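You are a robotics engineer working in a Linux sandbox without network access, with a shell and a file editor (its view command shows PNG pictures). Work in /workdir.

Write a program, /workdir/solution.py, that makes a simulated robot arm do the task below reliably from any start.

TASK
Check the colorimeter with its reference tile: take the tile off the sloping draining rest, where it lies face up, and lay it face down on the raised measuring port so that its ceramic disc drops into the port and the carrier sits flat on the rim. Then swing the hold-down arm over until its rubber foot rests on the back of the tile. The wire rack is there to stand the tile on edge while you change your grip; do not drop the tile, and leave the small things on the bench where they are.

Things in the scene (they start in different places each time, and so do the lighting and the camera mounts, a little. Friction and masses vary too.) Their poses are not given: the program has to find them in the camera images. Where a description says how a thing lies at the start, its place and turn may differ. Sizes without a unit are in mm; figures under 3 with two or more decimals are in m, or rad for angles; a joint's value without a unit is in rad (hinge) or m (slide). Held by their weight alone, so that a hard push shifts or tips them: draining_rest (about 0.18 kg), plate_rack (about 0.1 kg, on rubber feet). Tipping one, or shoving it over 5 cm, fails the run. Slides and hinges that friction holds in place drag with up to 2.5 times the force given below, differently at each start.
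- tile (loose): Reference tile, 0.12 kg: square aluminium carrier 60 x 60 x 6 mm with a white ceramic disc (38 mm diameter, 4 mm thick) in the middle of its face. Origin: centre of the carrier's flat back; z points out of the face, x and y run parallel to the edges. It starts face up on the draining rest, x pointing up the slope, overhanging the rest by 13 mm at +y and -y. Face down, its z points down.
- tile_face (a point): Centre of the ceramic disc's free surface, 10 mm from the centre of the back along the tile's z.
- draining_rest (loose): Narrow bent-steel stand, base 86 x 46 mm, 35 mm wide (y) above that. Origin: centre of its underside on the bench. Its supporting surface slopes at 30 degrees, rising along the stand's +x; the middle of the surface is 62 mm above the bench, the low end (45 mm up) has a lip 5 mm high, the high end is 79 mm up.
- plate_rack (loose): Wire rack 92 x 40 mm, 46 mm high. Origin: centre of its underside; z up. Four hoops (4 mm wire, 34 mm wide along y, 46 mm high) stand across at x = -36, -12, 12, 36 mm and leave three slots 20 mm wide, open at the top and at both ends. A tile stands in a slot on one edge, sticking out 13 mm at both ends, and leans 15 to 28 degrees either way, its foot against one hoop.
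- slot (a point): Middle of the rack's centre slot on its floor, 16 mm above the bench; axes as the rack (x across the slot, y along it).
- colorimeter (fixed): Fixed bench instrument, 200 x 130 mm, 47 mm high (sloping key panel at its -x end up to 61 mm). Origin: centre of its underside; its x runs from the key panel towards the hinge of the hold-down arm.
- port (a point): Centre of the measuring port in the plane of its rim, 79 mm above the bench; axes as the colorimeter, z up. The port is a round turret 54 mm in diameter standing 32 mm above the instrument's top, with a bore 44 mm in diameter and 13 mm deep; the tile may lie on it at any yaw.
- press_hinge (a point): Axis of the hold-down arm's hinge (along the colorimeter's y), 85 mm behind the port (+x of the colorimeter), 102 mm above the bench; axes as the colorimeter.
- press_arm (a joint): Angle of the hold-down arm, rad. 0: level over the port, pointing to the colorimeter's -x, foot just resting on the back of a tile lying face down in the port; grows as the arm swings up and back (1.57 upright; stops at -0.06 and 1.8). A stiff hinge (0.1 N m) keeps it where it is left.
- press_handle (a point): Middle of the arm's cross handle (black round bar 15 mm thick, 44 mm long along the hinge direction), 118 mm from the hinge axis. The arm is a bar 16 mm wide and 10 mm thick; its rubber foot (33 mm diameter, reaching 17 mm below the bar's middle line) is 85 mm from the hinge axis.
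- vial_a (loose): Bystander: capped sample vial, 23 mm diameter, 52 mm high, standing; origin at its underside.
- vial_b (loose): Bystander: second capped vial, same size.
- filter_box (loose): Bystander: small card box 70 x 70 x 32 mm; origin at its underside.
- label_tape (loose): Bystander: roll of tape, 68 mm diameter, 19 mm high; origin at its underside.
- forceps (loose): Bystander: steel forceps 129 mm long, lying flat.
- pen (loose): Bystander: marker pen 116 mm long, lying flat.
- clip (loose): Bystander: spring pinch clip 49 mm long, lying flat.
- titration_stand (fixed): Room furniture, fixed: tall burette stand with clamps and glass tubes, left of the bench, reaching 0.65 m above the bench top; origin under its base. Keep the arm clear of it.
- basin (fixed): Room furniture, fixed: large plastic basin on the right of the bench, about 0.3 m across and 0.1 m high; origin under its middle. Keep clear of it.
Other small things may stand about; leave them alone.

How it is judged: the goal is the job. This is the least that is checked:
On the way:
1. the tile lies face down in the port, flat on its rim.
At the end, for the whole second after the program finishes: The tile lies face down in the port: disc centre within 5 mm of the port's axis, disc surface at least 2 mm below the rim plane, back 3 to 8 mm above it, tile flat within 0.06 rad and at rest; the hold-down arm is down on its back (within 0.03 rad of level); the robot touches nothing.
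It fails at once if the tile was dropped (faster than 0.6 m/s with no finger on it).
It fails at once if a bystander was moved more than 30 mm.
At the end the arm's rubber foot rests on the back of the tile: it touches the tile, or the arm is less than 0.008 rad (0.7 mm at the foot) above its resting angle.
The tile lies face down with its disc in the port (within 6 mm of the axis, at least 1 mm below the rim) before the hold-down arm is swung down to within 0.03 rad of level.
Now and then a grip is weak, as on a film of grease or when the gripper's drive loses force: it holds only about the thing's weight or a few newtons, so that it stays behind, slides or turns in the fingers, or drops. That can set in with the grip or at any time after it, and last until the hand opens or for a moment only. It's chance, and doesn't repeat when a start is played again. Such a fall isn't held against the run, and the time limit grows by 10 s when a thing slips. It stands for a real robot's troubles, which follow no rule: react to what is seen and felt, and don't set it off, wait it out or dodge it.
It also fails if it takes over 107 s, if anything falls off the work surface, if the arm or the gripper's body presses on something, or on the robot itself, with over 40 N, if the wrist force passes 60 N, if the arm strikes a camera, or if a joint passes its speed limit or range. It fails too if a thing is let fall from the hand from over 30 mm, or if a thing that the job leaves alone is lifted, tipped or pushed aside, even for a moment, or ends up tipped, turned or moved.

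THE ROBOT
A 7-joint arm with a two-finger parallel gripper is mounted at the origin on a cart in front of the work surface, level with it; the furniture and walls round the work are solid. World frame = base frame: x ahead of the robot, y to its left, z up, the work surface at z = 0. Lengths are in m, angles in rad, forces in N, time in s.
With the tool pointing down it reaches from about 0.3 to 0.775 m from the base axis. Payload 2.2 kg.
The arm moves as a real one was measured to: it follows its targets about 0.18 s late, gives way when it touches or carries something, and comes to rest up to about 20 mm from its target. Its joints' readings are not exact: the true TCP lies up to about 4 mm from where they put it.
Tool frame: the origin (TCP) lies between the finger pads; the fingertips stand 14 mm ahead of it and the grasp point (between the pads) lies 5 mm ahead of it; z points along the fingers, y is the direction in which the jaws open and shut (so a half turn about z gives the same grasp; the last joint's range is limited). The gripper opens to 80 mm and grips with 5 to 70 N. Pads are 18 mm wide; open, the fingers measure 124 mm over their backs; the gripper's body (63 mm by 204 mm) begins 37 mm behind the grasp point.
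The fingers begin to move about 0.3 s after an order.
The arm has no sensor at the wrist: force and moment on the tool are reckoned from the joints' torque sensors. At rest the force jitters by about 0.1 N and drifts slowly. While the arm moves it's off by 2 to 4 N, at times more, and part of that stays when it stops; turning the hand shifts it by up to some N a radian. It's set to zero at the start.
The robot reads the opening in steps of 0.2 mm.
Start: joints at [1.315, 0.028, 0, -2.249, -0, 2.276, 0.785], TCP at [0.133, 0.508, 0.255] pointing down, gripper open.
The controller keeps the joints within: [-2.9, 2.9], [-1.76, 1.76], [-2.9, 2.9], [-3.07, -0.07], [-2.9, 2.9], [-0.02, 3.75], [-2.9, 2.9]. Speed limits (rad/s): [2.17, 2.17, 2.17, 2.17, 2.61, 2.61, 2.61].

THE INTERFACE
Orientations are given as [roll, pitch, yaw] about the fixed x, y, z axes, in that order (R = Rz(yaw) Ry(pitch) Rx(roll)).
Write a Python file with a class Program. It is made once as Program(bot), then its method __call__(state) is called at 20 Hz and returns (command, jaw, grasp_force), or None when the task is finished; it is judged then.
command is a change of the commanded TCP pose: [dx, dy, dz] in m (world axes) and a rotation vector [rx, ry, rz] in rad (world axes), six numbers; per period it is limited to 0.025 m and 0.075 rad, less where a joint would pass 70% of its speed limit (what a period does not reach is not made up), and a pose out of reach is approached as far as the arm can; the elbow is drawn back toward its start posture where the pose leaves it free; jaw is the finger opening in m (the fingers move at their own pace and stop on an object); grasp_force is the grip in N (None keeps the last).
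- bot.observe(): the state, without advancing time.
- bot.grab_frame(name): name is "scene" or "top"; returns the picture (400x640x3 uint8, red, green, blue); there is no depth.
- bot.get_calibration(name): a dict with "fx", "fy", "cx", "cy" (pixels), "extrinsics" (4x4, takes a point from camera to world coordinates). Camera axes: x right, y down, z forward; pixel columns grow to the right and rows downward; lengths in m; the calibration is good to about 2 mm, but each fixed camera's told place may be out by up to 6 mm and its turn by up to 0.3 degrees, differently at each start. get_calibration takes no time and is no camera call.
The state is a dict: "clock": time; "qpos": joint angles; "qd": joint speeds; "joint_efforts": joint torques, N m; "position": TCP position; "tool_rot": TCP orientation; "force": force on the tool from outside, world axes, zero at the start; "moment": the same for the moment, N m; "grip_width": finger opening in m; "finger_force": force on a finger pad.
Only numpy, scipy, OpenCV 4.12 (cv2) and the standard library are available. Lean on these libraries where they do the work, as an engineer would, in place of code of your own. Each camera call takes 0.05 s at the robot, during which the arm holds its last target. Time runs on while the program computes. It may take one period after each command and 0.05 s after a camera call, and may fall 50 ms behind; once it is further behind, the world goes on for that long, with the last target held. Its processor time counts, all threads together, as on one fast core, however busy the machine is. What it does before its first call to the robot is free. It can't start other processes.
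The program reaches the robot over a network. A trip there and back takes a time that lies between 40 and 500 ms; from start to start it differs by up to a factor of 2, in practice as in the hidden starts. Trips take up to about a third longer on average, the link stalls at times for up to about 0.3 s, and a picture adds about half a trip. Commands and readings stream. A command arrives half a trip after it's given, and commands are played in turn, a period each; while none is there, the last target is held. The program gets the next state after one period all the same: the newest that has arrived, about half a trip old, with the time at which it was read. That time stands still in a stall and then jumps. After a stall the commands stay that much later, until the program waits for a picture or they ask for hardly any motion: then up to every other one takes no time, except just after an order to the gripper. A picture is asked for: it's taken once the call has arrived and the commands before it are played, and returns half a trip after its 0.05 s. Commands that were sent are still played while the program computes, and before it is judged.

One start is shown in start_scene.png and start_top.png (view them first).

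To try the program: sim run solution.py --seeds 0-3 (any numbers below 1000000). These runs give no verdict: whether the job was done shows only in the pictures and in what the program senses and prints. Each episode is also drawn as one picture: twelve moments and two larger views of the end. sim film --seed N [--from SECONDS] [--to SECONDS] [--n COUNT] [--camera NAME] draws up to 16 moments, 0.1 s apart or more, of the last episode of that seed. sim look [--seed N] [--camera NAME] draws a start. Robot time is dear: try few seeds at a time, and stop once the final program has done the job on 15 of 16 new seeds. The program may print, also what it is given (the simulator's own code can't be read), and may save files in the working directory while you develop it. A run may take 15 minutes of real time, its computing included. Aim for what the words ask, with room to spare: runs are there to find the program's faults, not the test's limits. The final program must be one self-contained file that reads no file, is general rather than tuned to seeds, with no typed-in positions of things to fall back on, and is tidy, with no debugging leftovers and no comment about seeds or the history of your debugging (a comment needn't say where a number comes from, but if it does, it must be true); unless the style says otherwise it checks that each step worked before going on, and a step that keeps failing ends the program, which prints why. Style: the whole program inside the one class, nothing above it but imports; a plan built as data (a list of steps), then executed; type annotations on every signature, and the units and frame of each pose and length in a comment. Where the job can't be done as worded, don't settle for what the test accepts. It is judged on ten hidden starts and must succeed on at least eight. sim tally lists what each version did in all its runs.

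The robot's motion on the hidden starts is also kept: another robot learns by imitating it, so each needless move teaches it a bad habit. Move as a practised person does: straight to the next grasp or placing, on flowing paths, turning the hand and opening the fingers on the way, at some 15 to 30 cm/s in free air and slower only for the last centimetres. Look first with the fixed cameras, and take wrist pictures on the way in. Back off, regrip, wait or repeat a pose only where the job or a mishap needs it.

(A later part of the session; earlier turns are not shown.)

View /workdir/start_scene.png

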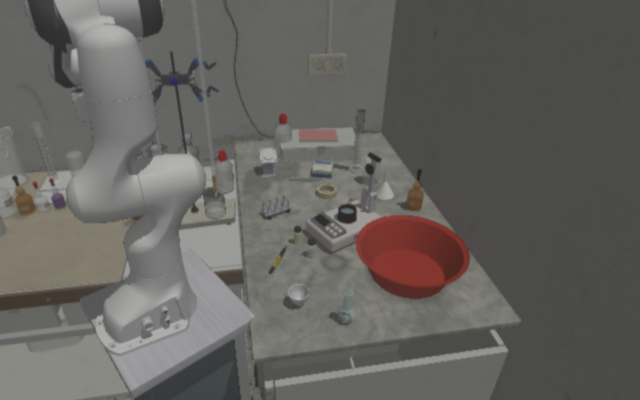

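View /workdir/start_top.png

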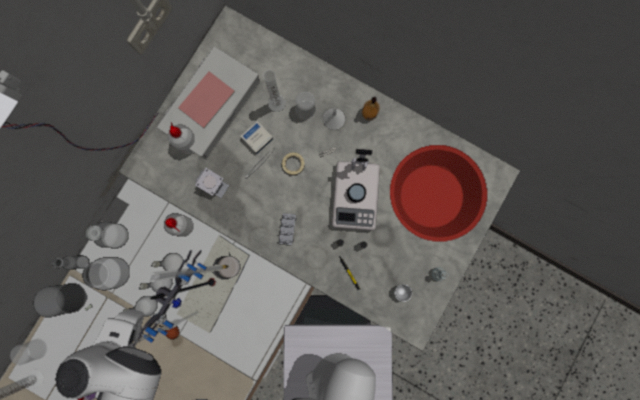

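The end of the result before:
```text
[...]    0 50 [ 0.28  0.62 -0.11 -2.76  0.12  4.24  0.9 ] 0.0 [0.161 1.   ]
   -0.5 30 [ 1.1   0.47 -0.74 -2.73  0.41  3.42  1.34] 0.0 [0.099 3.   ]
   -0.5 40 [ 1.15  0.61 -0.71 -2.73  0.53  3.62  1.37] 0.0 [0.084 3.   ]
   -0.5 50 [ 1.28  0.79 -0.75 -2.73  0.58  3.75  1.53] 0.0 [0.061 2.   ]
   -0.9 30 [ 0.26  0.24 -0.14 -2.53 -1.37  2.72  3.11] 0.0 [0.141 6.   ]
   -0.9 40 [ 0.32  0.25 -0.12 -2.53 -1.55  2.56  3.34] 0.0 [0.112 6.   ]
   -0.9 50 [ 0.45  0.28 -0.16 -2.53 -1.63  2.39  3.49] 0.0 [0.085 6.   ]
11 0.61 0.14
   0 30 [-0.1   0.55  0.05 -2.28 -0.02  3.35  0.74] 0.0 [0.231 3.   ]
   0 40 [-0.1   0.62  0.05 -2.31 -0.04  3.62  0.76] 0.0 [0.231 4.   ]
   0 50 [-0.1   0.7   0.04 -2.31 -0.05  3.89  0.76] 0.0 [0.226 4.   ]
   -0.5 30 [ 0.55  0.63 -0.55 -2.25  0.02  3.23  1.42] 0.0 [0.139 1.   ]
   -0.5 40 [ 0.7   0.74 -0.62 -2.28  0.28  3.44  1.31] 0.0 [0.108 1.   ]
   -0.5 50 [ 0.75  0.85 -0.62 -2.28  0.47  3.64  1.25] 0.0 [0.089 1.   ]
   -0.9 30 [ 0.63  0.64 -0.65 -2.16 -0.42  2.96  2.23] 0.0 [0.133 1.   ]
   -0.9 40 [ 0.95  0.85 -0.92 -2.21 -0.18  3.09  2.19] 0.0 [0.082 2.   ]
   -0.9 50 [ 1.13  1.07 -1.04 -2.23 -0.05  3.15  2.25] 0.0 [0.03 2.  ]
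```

```bash
cd /workdir; cat > t13.py <<'E'
from common import *; from kin import *
d=pickle.load(open('data/exp1.pkl','rb'))
rows=[]
for pics,st in [d['pics'][i] for i in (1,4)]:
    r=[]
    for n,(u0,v0) in (('top',(130,60)),('scene',(110,0))):
        c=d['cal'][n];k=3; im=cv2.resize(pics[n][v0:v0+320,u0:u0+300],None,fx=k,fy=k,interpolation=cv2.INTER_CUBIC);m=np.zeros(im.shape[:2],np.uint8)
        for b in balls(st['qpos']):
            uv=(proj(c,b[:3])-[u0,v0]+.5)*k; z=(b[:3]-c['extrinsics'][:3,3])@c['extrinsics'][:3,2]
            cv2.circle(m,tuple(int(x) for x in uv),int(b[3]*c['fx']/z*k),255,-1)
        im[cv2.Canny(m,50,100)>0]=(255,0,0)
        for p in STAND: cv2.circle(im,tuple(int(x) for x in (proj(c,p)-[u0,v0]+.5)*k),1,(0,255,0),-1)
        r.append(im)
    rows.append(np.hstack(r))
cv2.imwrite('z.png',np.vstack(rows)[...,::-1])
E
python3 t13.py
```

View /workdir/z.png

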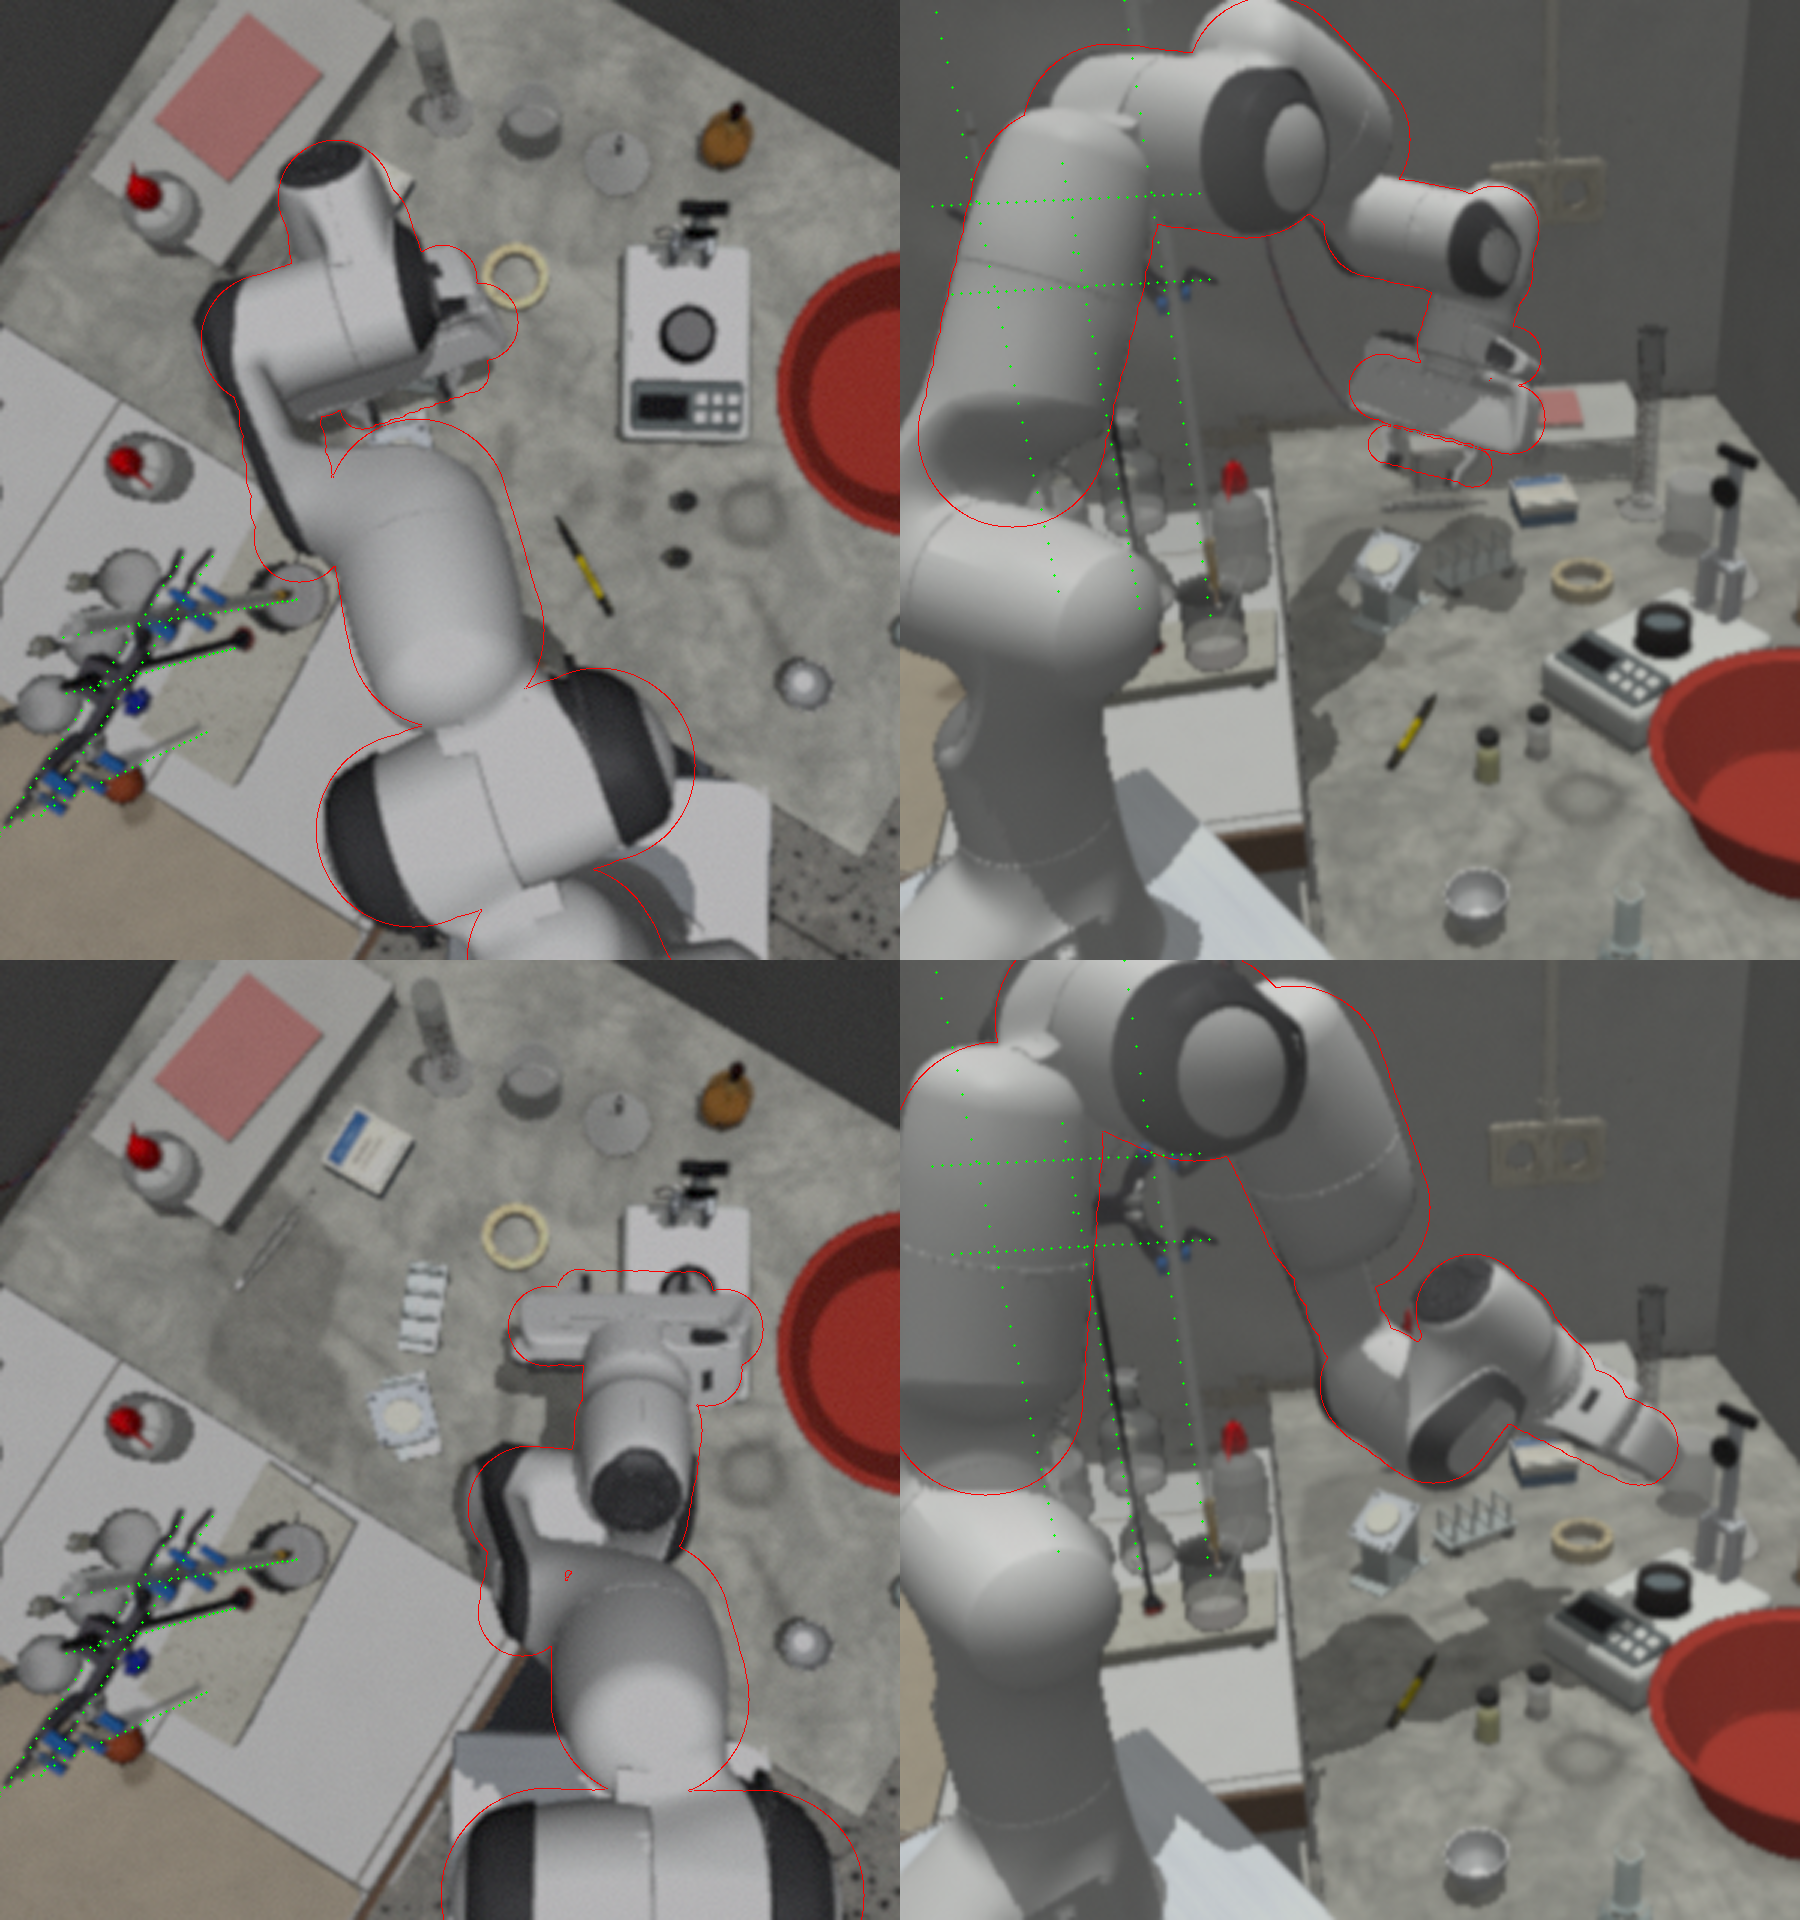

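```bash
cd /workdir; cat > armfit.py <<'E'
from common import *; from kin import *
from scipy.optimize import least_squares
from multiprocessing import Pool
W=np.array([0,1,1,1,1,1,0])
def emu(pc,Rc,k=.03,w=W):
    q=Q0.copy();o=[]
    for p,R in zip(pc,Rc):
        for i in range(2):
            F=fk(q);J=jac(F);e=np.r_[p-F[7,:3,3],Ro.from_matrix(R@F[7,:3,:3].T).as_rotvec()]
            Ji=J.T@np.linalg.inv(J@J.T+1e-4*np.eye(6)); q=q+Ji@e+(k if i==0 else 0)*(np.eye(7)-Ji@J)@(w*(Q0-q))
        o.append(q)
    return np.array(o)
KQ=np.array([40,30,50,25,35,25,10.]);DQ=np.array([4,6,5,5,3,2,1.])
def step(q,v,qd,P,dt=.05,ext=None):
    J=jac(fk(q,.107));K=P['kx']*J.T@np.diag([750]*3+[15]*3)@J+np.diag(KQ*P['kq'])
    Dm=P['dx']*J.T@np.diag([37]*3+[2]*3)@J+np.diag(DQ*P['dq']);M=P['m']*J[:3].T@J[:3]+np.diag([.3,.5,.3,.3,.1,.1,.1])
    A=M/dt+Dm+K*dt*.5;b=M@v/dt+K@(qd-q)-J[2]*P['sag']+(0 if ext is None else ext);f=P['f'];v=v.copy()
    for _ in range(12):
        for i in range(7):
            r=b[i]-A[i]@v+A[i,i]*v[i]; v[i]=(r-f[i] if r>f[i] else r+f[i] if r<-f[i] else 0)/A[i,i]
    return q+v*dt,v
def unpack(x): return dict(kx=x[0],kq=x[1],dx=x[2],dq=x[3],m=x[4],sag=x[5],f=x[6:13],delay=x[13],k=x[14],a=x[15])
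if __name__=='__main__':
    d=pickle.load(open('data/exp1.pkl','rb'));L=d['log'];g=lambda k:np.array([l[0][k] for l in L]);pc=np.array([l[1] for l in L]);Rc=np.array([l[2] for l in L]);Q=g('qpos');t=g('clock')
    ti=np.arange(len(t))*.05; off=t-ti; idx=np.zeros(len(t),int); jumps=np.flatnonzero(np.diff(off)>.4)+1
    # pad with the periods spent on pictures
    rep=np.ones(len(t),int); rep[jumps-1]+=np.round(np.diff(off)[jumps-1]/.05).astype(int)
    pc2,Rc2=np.repeat(pc,rep,0),np.repeat(Rc,rep,0);JJ=np.array([jac(fk(q)) for q in Q]);speed=np.linalg.norm(g('qd'),axis=1);wt=1/(1+speed*8)
    def sim(x):
        P=unpack(x);qd=emu(pc,Rc,P['k']);qd=np.repeat(qd,rep,0);tt=np.arange(len(qd))*.05
        q=Q[0].copy();v=np.zeros(7);o=[];z=qd[0]
        for k in range(len(qd)):
            z=z+P['a']*(qd[k]-z);q,v=step(q,v,z,P);o.append(q)
        o=np.array(o);return np.array([np.interp(t,tt+P['delay'],o[:,j]) for j in range(7)]).T
    def res(x):
        e=sim(x)-Q;return (np.c_[np.einsum('nij,nj->ni',JJ,e)*[1e3,1e3,1e3,200,200,200],e*60]*wt[:,None]).ravel()
    x=np.array([1,1,1,1,4,4,1.3,1.2,.6,1.4,.7,.6,.4,.15,.03,.7]);sc=np.array([.3]*4+[2,2]+[.3]*7+[.03,.005,.2])
    def jac_(x):
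        R=np.array(pool.map(res,[x]+[x+np.eye(16)[i]*sc[i]*.1 for i in range(16)]));return ((R[1:]-R[0])/(sc[:,None]*.1)).T
    pool=Pool(4);r=least_squares(res,x,jac_,x_scale=sc,loss='soft_l1',max_nfev=25,bounds=([0]*16,[9]*4+[20,20]+[5]*7+[1,1,1]))
    print(unpack(r.x.round(3)),np.sqrt(np.mean(r.fun.reshape(len(t),-1)**2,0)).round(2));pickle.dump(unpack(r.x),open('data/arm.pkl','wb'))
    e=np.einsum('nij,nj->ni',JJ,sim(r.x)-Q);plot([('p',ti,np.clip(e[:,:3]*1e3,-6,6)),('r',ti,np.clip(e[:,3:],-.03,.03))],'z.png')
E
export OMP_NUM_THREADS=1 OPENBLAS_NUM_THREADS=1; time python3 armfit.py
```

View /workdir/z.png

```text
{'kx': np.float64(0.819), 'kq': np.float64(0.787), 'dx': np.float64(0.797), 'dq': np.float64(0.854), 'm': np.float64(3.171), 'sag': np.float64(4.194), 'f': array([1.324, 1.141, 0.554, 1.181, 0.722, 0.353, 0.382]), 'delay': np.float64(0.276), 'k': np.float64(0.033), 'a': np.float64(0.587)} [0.69 0.5  0.49 0.22 0.64 0.27 0.18 0.12 0.16 0.11 0.13 0.29 0.13]

real	2m54.883s
user	8m39.549s
sys	0m0.681s
```

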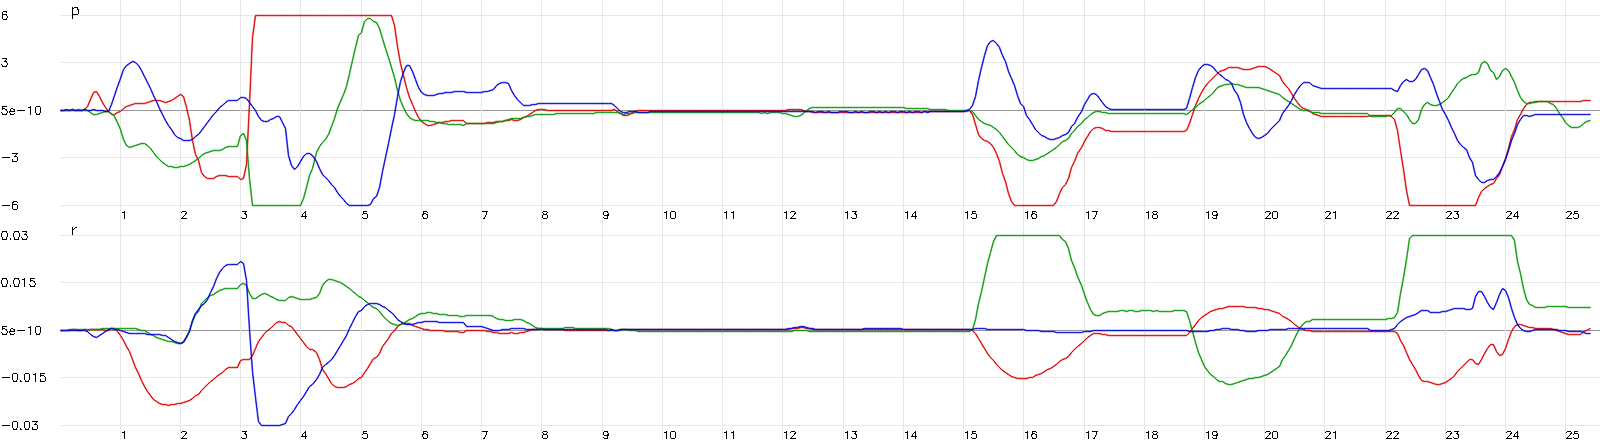

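```bash
cd /workdir; cat > t14.py <<'E'
from t9 import *
F0=pickle.load(open('data/fit0.pkl','rb'))
RES=.0025
xs=np.arange(.28,.82,RES);ys=np.arange(-.3,.52,RES)
def feat(im,eps):
    gx,gy=(cv2.Sobel(im,cv2.CV_32F,*d,scale=1/8) for d in((1,0),(0,1)))
    return np.dstack([(gx*gx-gy*gy).sum(2),2*(gx*gy).sum(2)])/((gx*gx+gy*gy).sum(2)+eps**2)[...,None]
def plan(v,z):
    X,Y=np.meshgrid(xs,ys);uv=V.project(v['cam'],np.dstack([X,Y,X*0+z])).astype(np.float32)
    return cv2.remap(v['img'].astype(np.float32)@V.MIX.astype(np.float32),uv,None,cv2.INTER_CUBIC)
def templ(sh,yaws,h):
    E=np.diag([1.,-1,-1,1]);E[2,3]=100
    cam=dict(extrinsics=E,fx=100/RES,fy=-100/RES,cx=h,cy=h);o=[]
    for y in yaws:
        C,_=V.cover(cam,[(sh,po(yaw=y))],(0,0,2*h+1,2*h+1));o.append(feat(C.reshape(2*h+1,2*h+1,-1),.15))
    return o
def det(v,T,yaws,z,eps):
    f=feat(plan(v,z),eps)
    S=np.array([cv2.matchTemplate(f,t,cv2.TM_CCORR)/np.linalg.norm(t,axis=2).sum() for t in T]);b=S.max(0);h=len(T[0])//2;o=[]
    for k in range(4):
        j,i=np.unravel_index(b.argmax(),b.shape);o.append((xs[i+h],ys[j+h],yaws[S[:,j,i].argmax()],b[j,i]));cv2.circle(b,(int(i),int(j)),14,-1,-1)
    return np.array(o)
tl=V.shape([(m,(v+[-.0022,0,0])@SL[:3,:3].T+SL[:3,3]) for m,v in tile(24.3,4.1)])
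rk=V.shape([f for f in rack() if f[0] in('plate','foot')])
for k,sh,z,span,h in((0,tl,.068,1,18),(1,rk,.018,1,22),(2,V.shape(colo()),.07,2,48)):
    yaws=np.arange(-span*np.pi/2,span*np.pi/2-.01,np.pi/24);T=templ(sh,yaws,h)
    for eps in(2,3.5,6):
        t=time.time();tr=[];fa=[];er=[]
        for s in range(24):
            o=det(views(s)[0],T,yaws,z,eps);P,yaw,_=F0[k][s];d=np.linalg.norm(o[:,:2]-P[:2],axis=1);i=d.argmin()
            tr.append(o[i,3]*(d[i]<.02));fa.append(np.delete(o,i,0)[:,3].max());er.append((d[i]*1e3,abs(o[i,2]-yaw)))
        print(k,eps,'true',np.min(tr).round(2),'false',np.max(fa).round(2),'ratio',np.sort(np.array(tr)/fa)[:6].round(2),np.max(er,0).round(2),round((time.time()-t)/24,3))
d=load(4);im=d['top'][0]
for s in(4,6,17,8):
    im=load(s)['top'][0];c=load(s)['top_cal']
    print([im[int(round(v)),int(round(u))].tolist() for u,v in proj(c,np.array([[.254,.363,.405],[.31,.332,.455],[.331,.321,.447],[.203,.396,.455],[.53,-.28,.01]]))])
E
export OMP_NUM_THREADS=1 OPENBLAS_NUM_THREADS=1; python3 t14.py
cat > t15.py <<'E'
from common import *; from kin import *; from t1 import crop,st as stretch
d=pickle.load(open('data/exp1.pkl','rb'))
rows=[]
for pics,st in [d['pics'][i] for i in (0,1,3,4)]:
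    F=fk(st['qpos'])[7]; r=[]
    for n in ('top','scene'):
        c=d['cal'][n]; uv=proj(c,F[:3,3]);k=16;h=26; im=stretch(crop(pics[n],uv,h,k))[190:-190]
        r.append(im)
    rows.append(np.hstack(r))
cv2.imwrite('z.png',np.vstack(rows)[...,::-1])
E
python3 t15.py
```

View /workdir/z.png

```text
0 2 true 0.0 false 0.66 ratio [0. 0. 0. 0. 0. 0.] [274.38   1.82] 0.355
0 3.5 true 0.0 false 0.63 ratio [0. 0. 0. 0. 0. 0.] [274.38   1.82] 0.31
0 6 true 0.0 false 0.61 ratio [0. 0. 0. 0. 0. 0.] [264.93   1.86] 0.3
1 2 true 0.0 false 0.44 ratio [0.   0.   0.   0.87 0.89 0.89] [243.31   1.15] 0.294
1 3.5 true 0.0 false 0.43 ratio [0.   0.   0.   0.   0.82 0.85] [243.31   1.15] 0.288
1 6 true 0.0 false 0.4 ratio [0. 0. 0. 0. 0. 0.] [243.31   1.78] 0.302
2 2 true 0.8 false 0.43 ratio [1.97 2.   2.03 2.04 2.06 2.09] [5.25 0.07] 0.515
2 3.5 true 0.78 false 0.41 ratio [2.   2.04 2.08 2.08 2.1  2.12] [5.25 0.07] 0.509
2 6 true 0.74 false 0.39 ratio [2.05 2.12 2.13 2.13 2.16 2.19] [5.25 0.07] 0.56
[[15, 30, 112], [34, 75, 130], [33, 72, 124], [28, 75, 131], [133, 43, 38]]
[[55, 57, 90], [53, 74, 102], [49, 59, 77], [58, 70, 95], [114, 43, 38]]
[[38, 45, 99], [42, 70, 105], [40, 68, 108], [43, 73, 112], [120, 44, 36]]
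[[18, 32, 111], [92, 107, 135], [53, 64, 92], [37, 66, 112], [132, 45, 40]]
```

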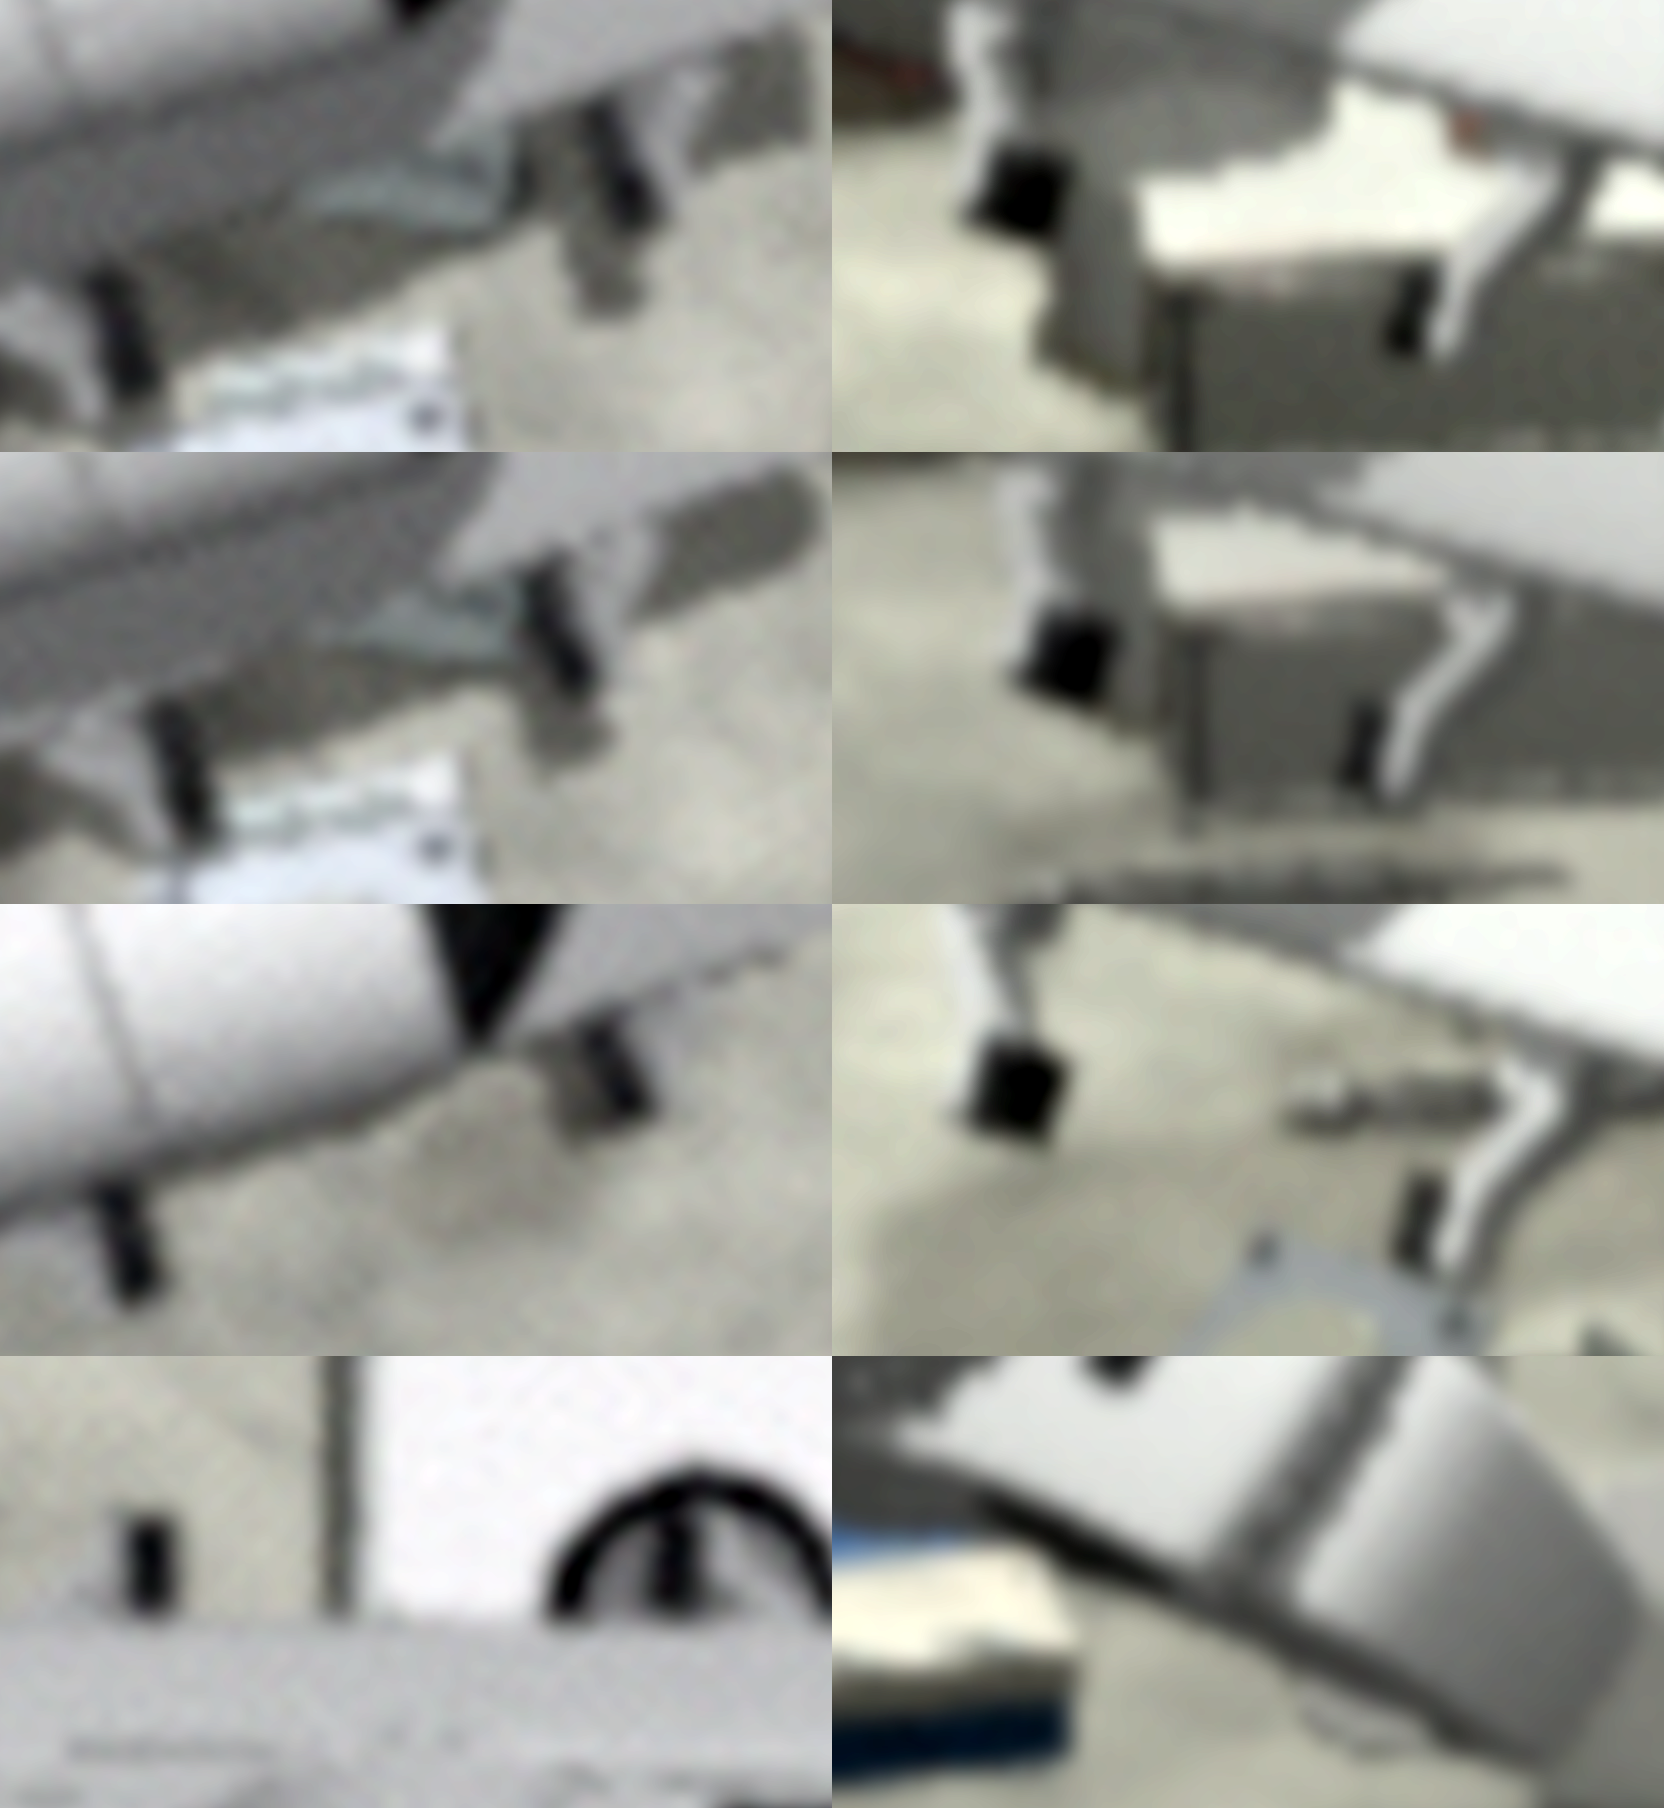

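```bash
cd /workdir; cat > t16.py <<'E'
from t9 import *
F0=pickle.load(open('data/fit0.pkl','rb'))
np.set_printoptions(linewidth=200,suppress=True)
for k,sh in((0,V.shape(rest(3,-26,26,-1,-2.2,0,24.3,4.1))),(1,V.shape(rack()))):
  for ci in(0,1):
    o=[]
    for s in range(24):
        P,yaw,off=F0[k][s];v=views(s)[ci]
        r=V.compare(v,lambda x,n:[(sh,po(P+off*ci,yaw))],np.zeros(1),[0])[2];u0,v0,w_,h_=r['box']
        b=np.median(v['img'][v0-8:v0+h_+8,u0-8:u0+w_+8].reshape(-1,3),0)
        o.append((r['col']-b)@V.MIX)
    o=np.array(o)
    for i,nm in enumerate(sh['names']):
        if nm[1] in(-1,5) or ci: print(k,ci,nm,np.percentile(o[:,i],[10,50,90],axis=0).T.round().astype(int).tolist())
E
python3 t16.py
```

```text
0 0 ('base', np.int64(5)) [[-105, -35, 18], [-20, -16, -9], [1, 6, 10]]
0 0 ('black', -1) [[-197, -142, -124], [-19, -13, -8], [2, 5, 7]]
0 0 ('carrier', np.int64(5)) [[10, 38, 60], [-25, -14, -8], [0, 4, 7]]
0 0 ('disc', np.int64(5)) [[48, 65, 96], [-10, 3, 7], [-3, 1, 5]]
0 0 ('far', np.int64(5)) [[-6, 28, 52], [-19, -14, -5], [1, 5, 9]]
0 0 ('near', np.int64(5)) [[-34, 28, 68], [-24, -15, -12], [1, 5, 13]]
0 0 ('steel', np.int64(5)) [[1, 13, 23], [-11, -6, -4], [1, 2, 4]]
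0 0 ('top', np.int64(5)) [[-24, -9, 8], [-20, -13, -8], [0, 5, 11]]
0 1 ('base', np.int64(0)) [[-50, -5, 46], [-32, -21, -12], [-2, 7, 16]]
0 1 ('base', np.int64(1)) [[-16, -1, 15], [-9, -6, -4], [1, 2, 4]]
0 1 ('base', np.int64(2)) [[-147, -68, 59], [-33, -19, -5], [-2, 6, 12]]
0 1 ('base', np.int64(3)) [[-16, -1, 15], [-9, -6, -4], [1, 2, 4]]
0 1 ('base', np.int64(4)) [[-16, -1, 15], [-9, -6, -4], [1, 2, 4]]
0 1 ('base', np.int64(5)) [[-114, -75, 11], [-21, -14, -10], [2, 4, 9]]
0 1 ('black', -1) [[-193, -165, -143], [-21, -15, -6], [2, 5, 7]]
0 1 ('carrier', np.int64(0)) [[-45, -11, 28], [-30, -18, -7], [2, 5, 8]]
0 1 ('carrier', np.int64(1)) [[-16, -1, 16], [-10, -6, -4], [1, 2, 4]]
0 1 ('carrier', np.int64(2)) [[-105, -49, -4], [-17, -10, -7], [0, 3, 6]]
0 1 ('carrier', np.int64(3)) [[-16, -1, 15], [-9, -6, -4], [1, 2, 4]]
0 1 ('carrier', np.int64(4)) [[-16, -1, 15], [-9, -6, -4], [1, 2, 4]]
0 1 ('carrier', np.int64(5)) [[41, 74, 101], [-20, -15, -7], [-2, 3, 8]]
0 1 ('disc', np.int64(0)) [[-176, -117, -43], [-16, 0, 11], [-2, 1, 6]]
0 1 ('disc', np.int64(1)) [[-17, 8, 39], [-23, -7, -4], [-1, 2, 5]]
0 1 ('disc', np.int64(2)) [[-93, -41, 23], [-11, -7, 2], [-1, 3, 6]]
0 1 ('disc', np.int64(3)) [[-20, -3, 12], [-9, -6, -3], [1, 2, 4]]
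0 1 ('disc', np.int64(4)) [[-16, -1, 15], [-9, -6, -4], [1, 2, 4]]
0 1 ('disc', np.int64(5)) [[79, 110, 127], [-7, 6, 12], [-5, -1, 7]]
0 1 ('far', np.int64(5)) [[-2, 38, 69], [-15, -8, -4], [-1, 3, 8]]
0 1 ('near', np.int64(5)) [[-61, 27, 49], [-19, -14, -10], [0, 4, 11]]
0 1 ('steel', np.int64(0)) [[-121, -76, -47], [-19, -14, -9], [2, 4, 8]]
0 1 ('steel', np.int64(1)) [[-16, -1, 15], [-9, -6, -4], [1, 2, 4]]
0 1 ('steel', np.int64(2)) [[-108, -54, -26], [-18, -9, -4], [1, 3, 7]]
0 1 ('steel', np.int64(3)) [[-16, -1, 15], [-9, -6, -4], [1, 2, 4]]
0 1 ('steel', np.int64(4)) [[-16, -1, 15], [-9, -6, -4], [1, 2, 4]]
0 1 ('steel', np.int64(5)) [[-16, -1, 15], [-9, -6, -4], [1, 2, 4]]
0 1 ('top', np.int64(0)) [[-87, -44, 25], [-35, -27, -8], [2, 7, 16]]
0 1 ('top', np.int64(1)) [[-16, -1, 16], [-9, -6, -4], [1, 2, 4]]
0 1 ('top', np.int64(2)) [[-81, -46, -13], [-13, -1, 6], [-5, 1, 5]]
0 1 ('top', np.int64(3)) [[-16, -1, 15], [-9, -6, -4], [1, 2, 4]]
0 1 ('top', np.int64(4)) [[-16, -1, 15], [-9, -6, -4], [1, 2, 4]]
0 1 ('top', np.int64(5)) [[-62, -26, 0], [-10, -1, 9], [-2, 1, 4]]
1 0 ('bar', np.int64(5)) [[-57, -30, 17], [-21, -16, -11], [2, 5, 10]]
1 0 ('black', -1) [[-204, -164, -126], [-16, -11, -5], [2, 4, 7]]
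1 0 ('foot', np.int64(5)) [[-61, 8, 41], [-23, -15, -11], [1, 5, 13]]
1 0 ('plate', np.int64(5)) [[12, 34, 58], [-25, -17, -12], [2, 6, 11]]
1 0 ('wire', np.int64(5)) [[-14, 4, 14], [-15, -10, -6], [1, 4, 7]]
1 1 ('bar', np.int64(0)) [[-64, -48, -12], [-10, -3, 13], [-8, 0, 3]]
1 1 ('bar', np.int64(1)) [[-27, -18, -7], [-9, -6, -4], [0, 2, 4]]
1 1 ('bar', np.int64(2)) [[-90, -36, 17], [-27, -17, -5], [0, 6, 13]]
1 1 ('bar', np.int64(3)) [[-27, -18, -7], [-9, -6, -4], [0, 2, 4]]
1 1 ('bar', np.int64(4)) [[-27, -18, -7], [-9, -6, -4], [0, 2, 4]]
1 1 ('bar', np.int64(5)) [[-27, 8, 46], [-25, -20, -11], [-2, 7, 16]]
1 1 ('black', -1) [[-154, -115, -73], [-13, -8, -5], [2, 3, 5]]
1 1 ('foot', np.int64(0)) [[-53, 39, 96], [-18, -12, -8], [-1, 4, 10]]
1 1 ('foot', np.int64(1)) [[-27, -18, -7], [-9, -6, -4], [0, 2, 4]]
1 1 ('foot', np.int64(2)) [[-153, -59, 8], [-15, -10, -4], [-2, 3, 7]]
1 1 ('foot', np.int64(3)) [[-27, -18, -7], [-9, -6, -4], [0, 2, 4]]
1 1 ('foot', np.int64(4)) [[-27, -18, -7], [-9, -6, -4], [0, 2, 4]]
1 1 ('foot', np.int64(5)) [[-82, -22, 86], [-26, -18, -13], [1, 7, 12]]
1 1 ('plate', np.int64(0)) [[-200, -149, -101], [-18, -10, -5], [1, 4, 6]]
1 1 ('plate', np.int64(1)) [[-27, -18, -7], [-9, -6, -4], [0, 2, 4]]
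1 1 ('plate', np.int64(2)) [[-184, -140, -69], [-13, -6, -2], [0, 3, 5]]
1 1 ('plate', np.int64(3)) [[-27, -18, -7], [-9, -6, -4], [0, 2, 4]]
1 1 ('plate', np.int64(4)) [[-27, -18, -7], [-9, -6, -4], [0, 2, 4]]
1 1 ('plate', np.int64(5)) [[-11, 14, 44], [-21, -17, -12], [-1, 6, 13]]
1 1 ('wire', np.int64(0)) [[-148, -84, -33], [-23, -15, -8], [2, 5, 9]]
1 1 ('wire', np.int64(1)) [[-27, -18, -7], [-9, -6, -4], [0, 2, 4]]
1 1 ('wire', np.int64(2)) [[-73, -28, 49], [-18, -12, -8], [0, 5, 9]]
1 1 ('wire', np.int64(3)) [[-27, -18, -7], [-9, -6, -4], [0, 2, 4]]
1 1 ('wire', np.int64(4)) [[-27, -18, -7], [-9, -6, -4], [0, 2, 4]]
1 1 ('wire', np.int64(5)) [[-27, -18, -7], [-9, -6, -4], [0, 2, 4]]
```

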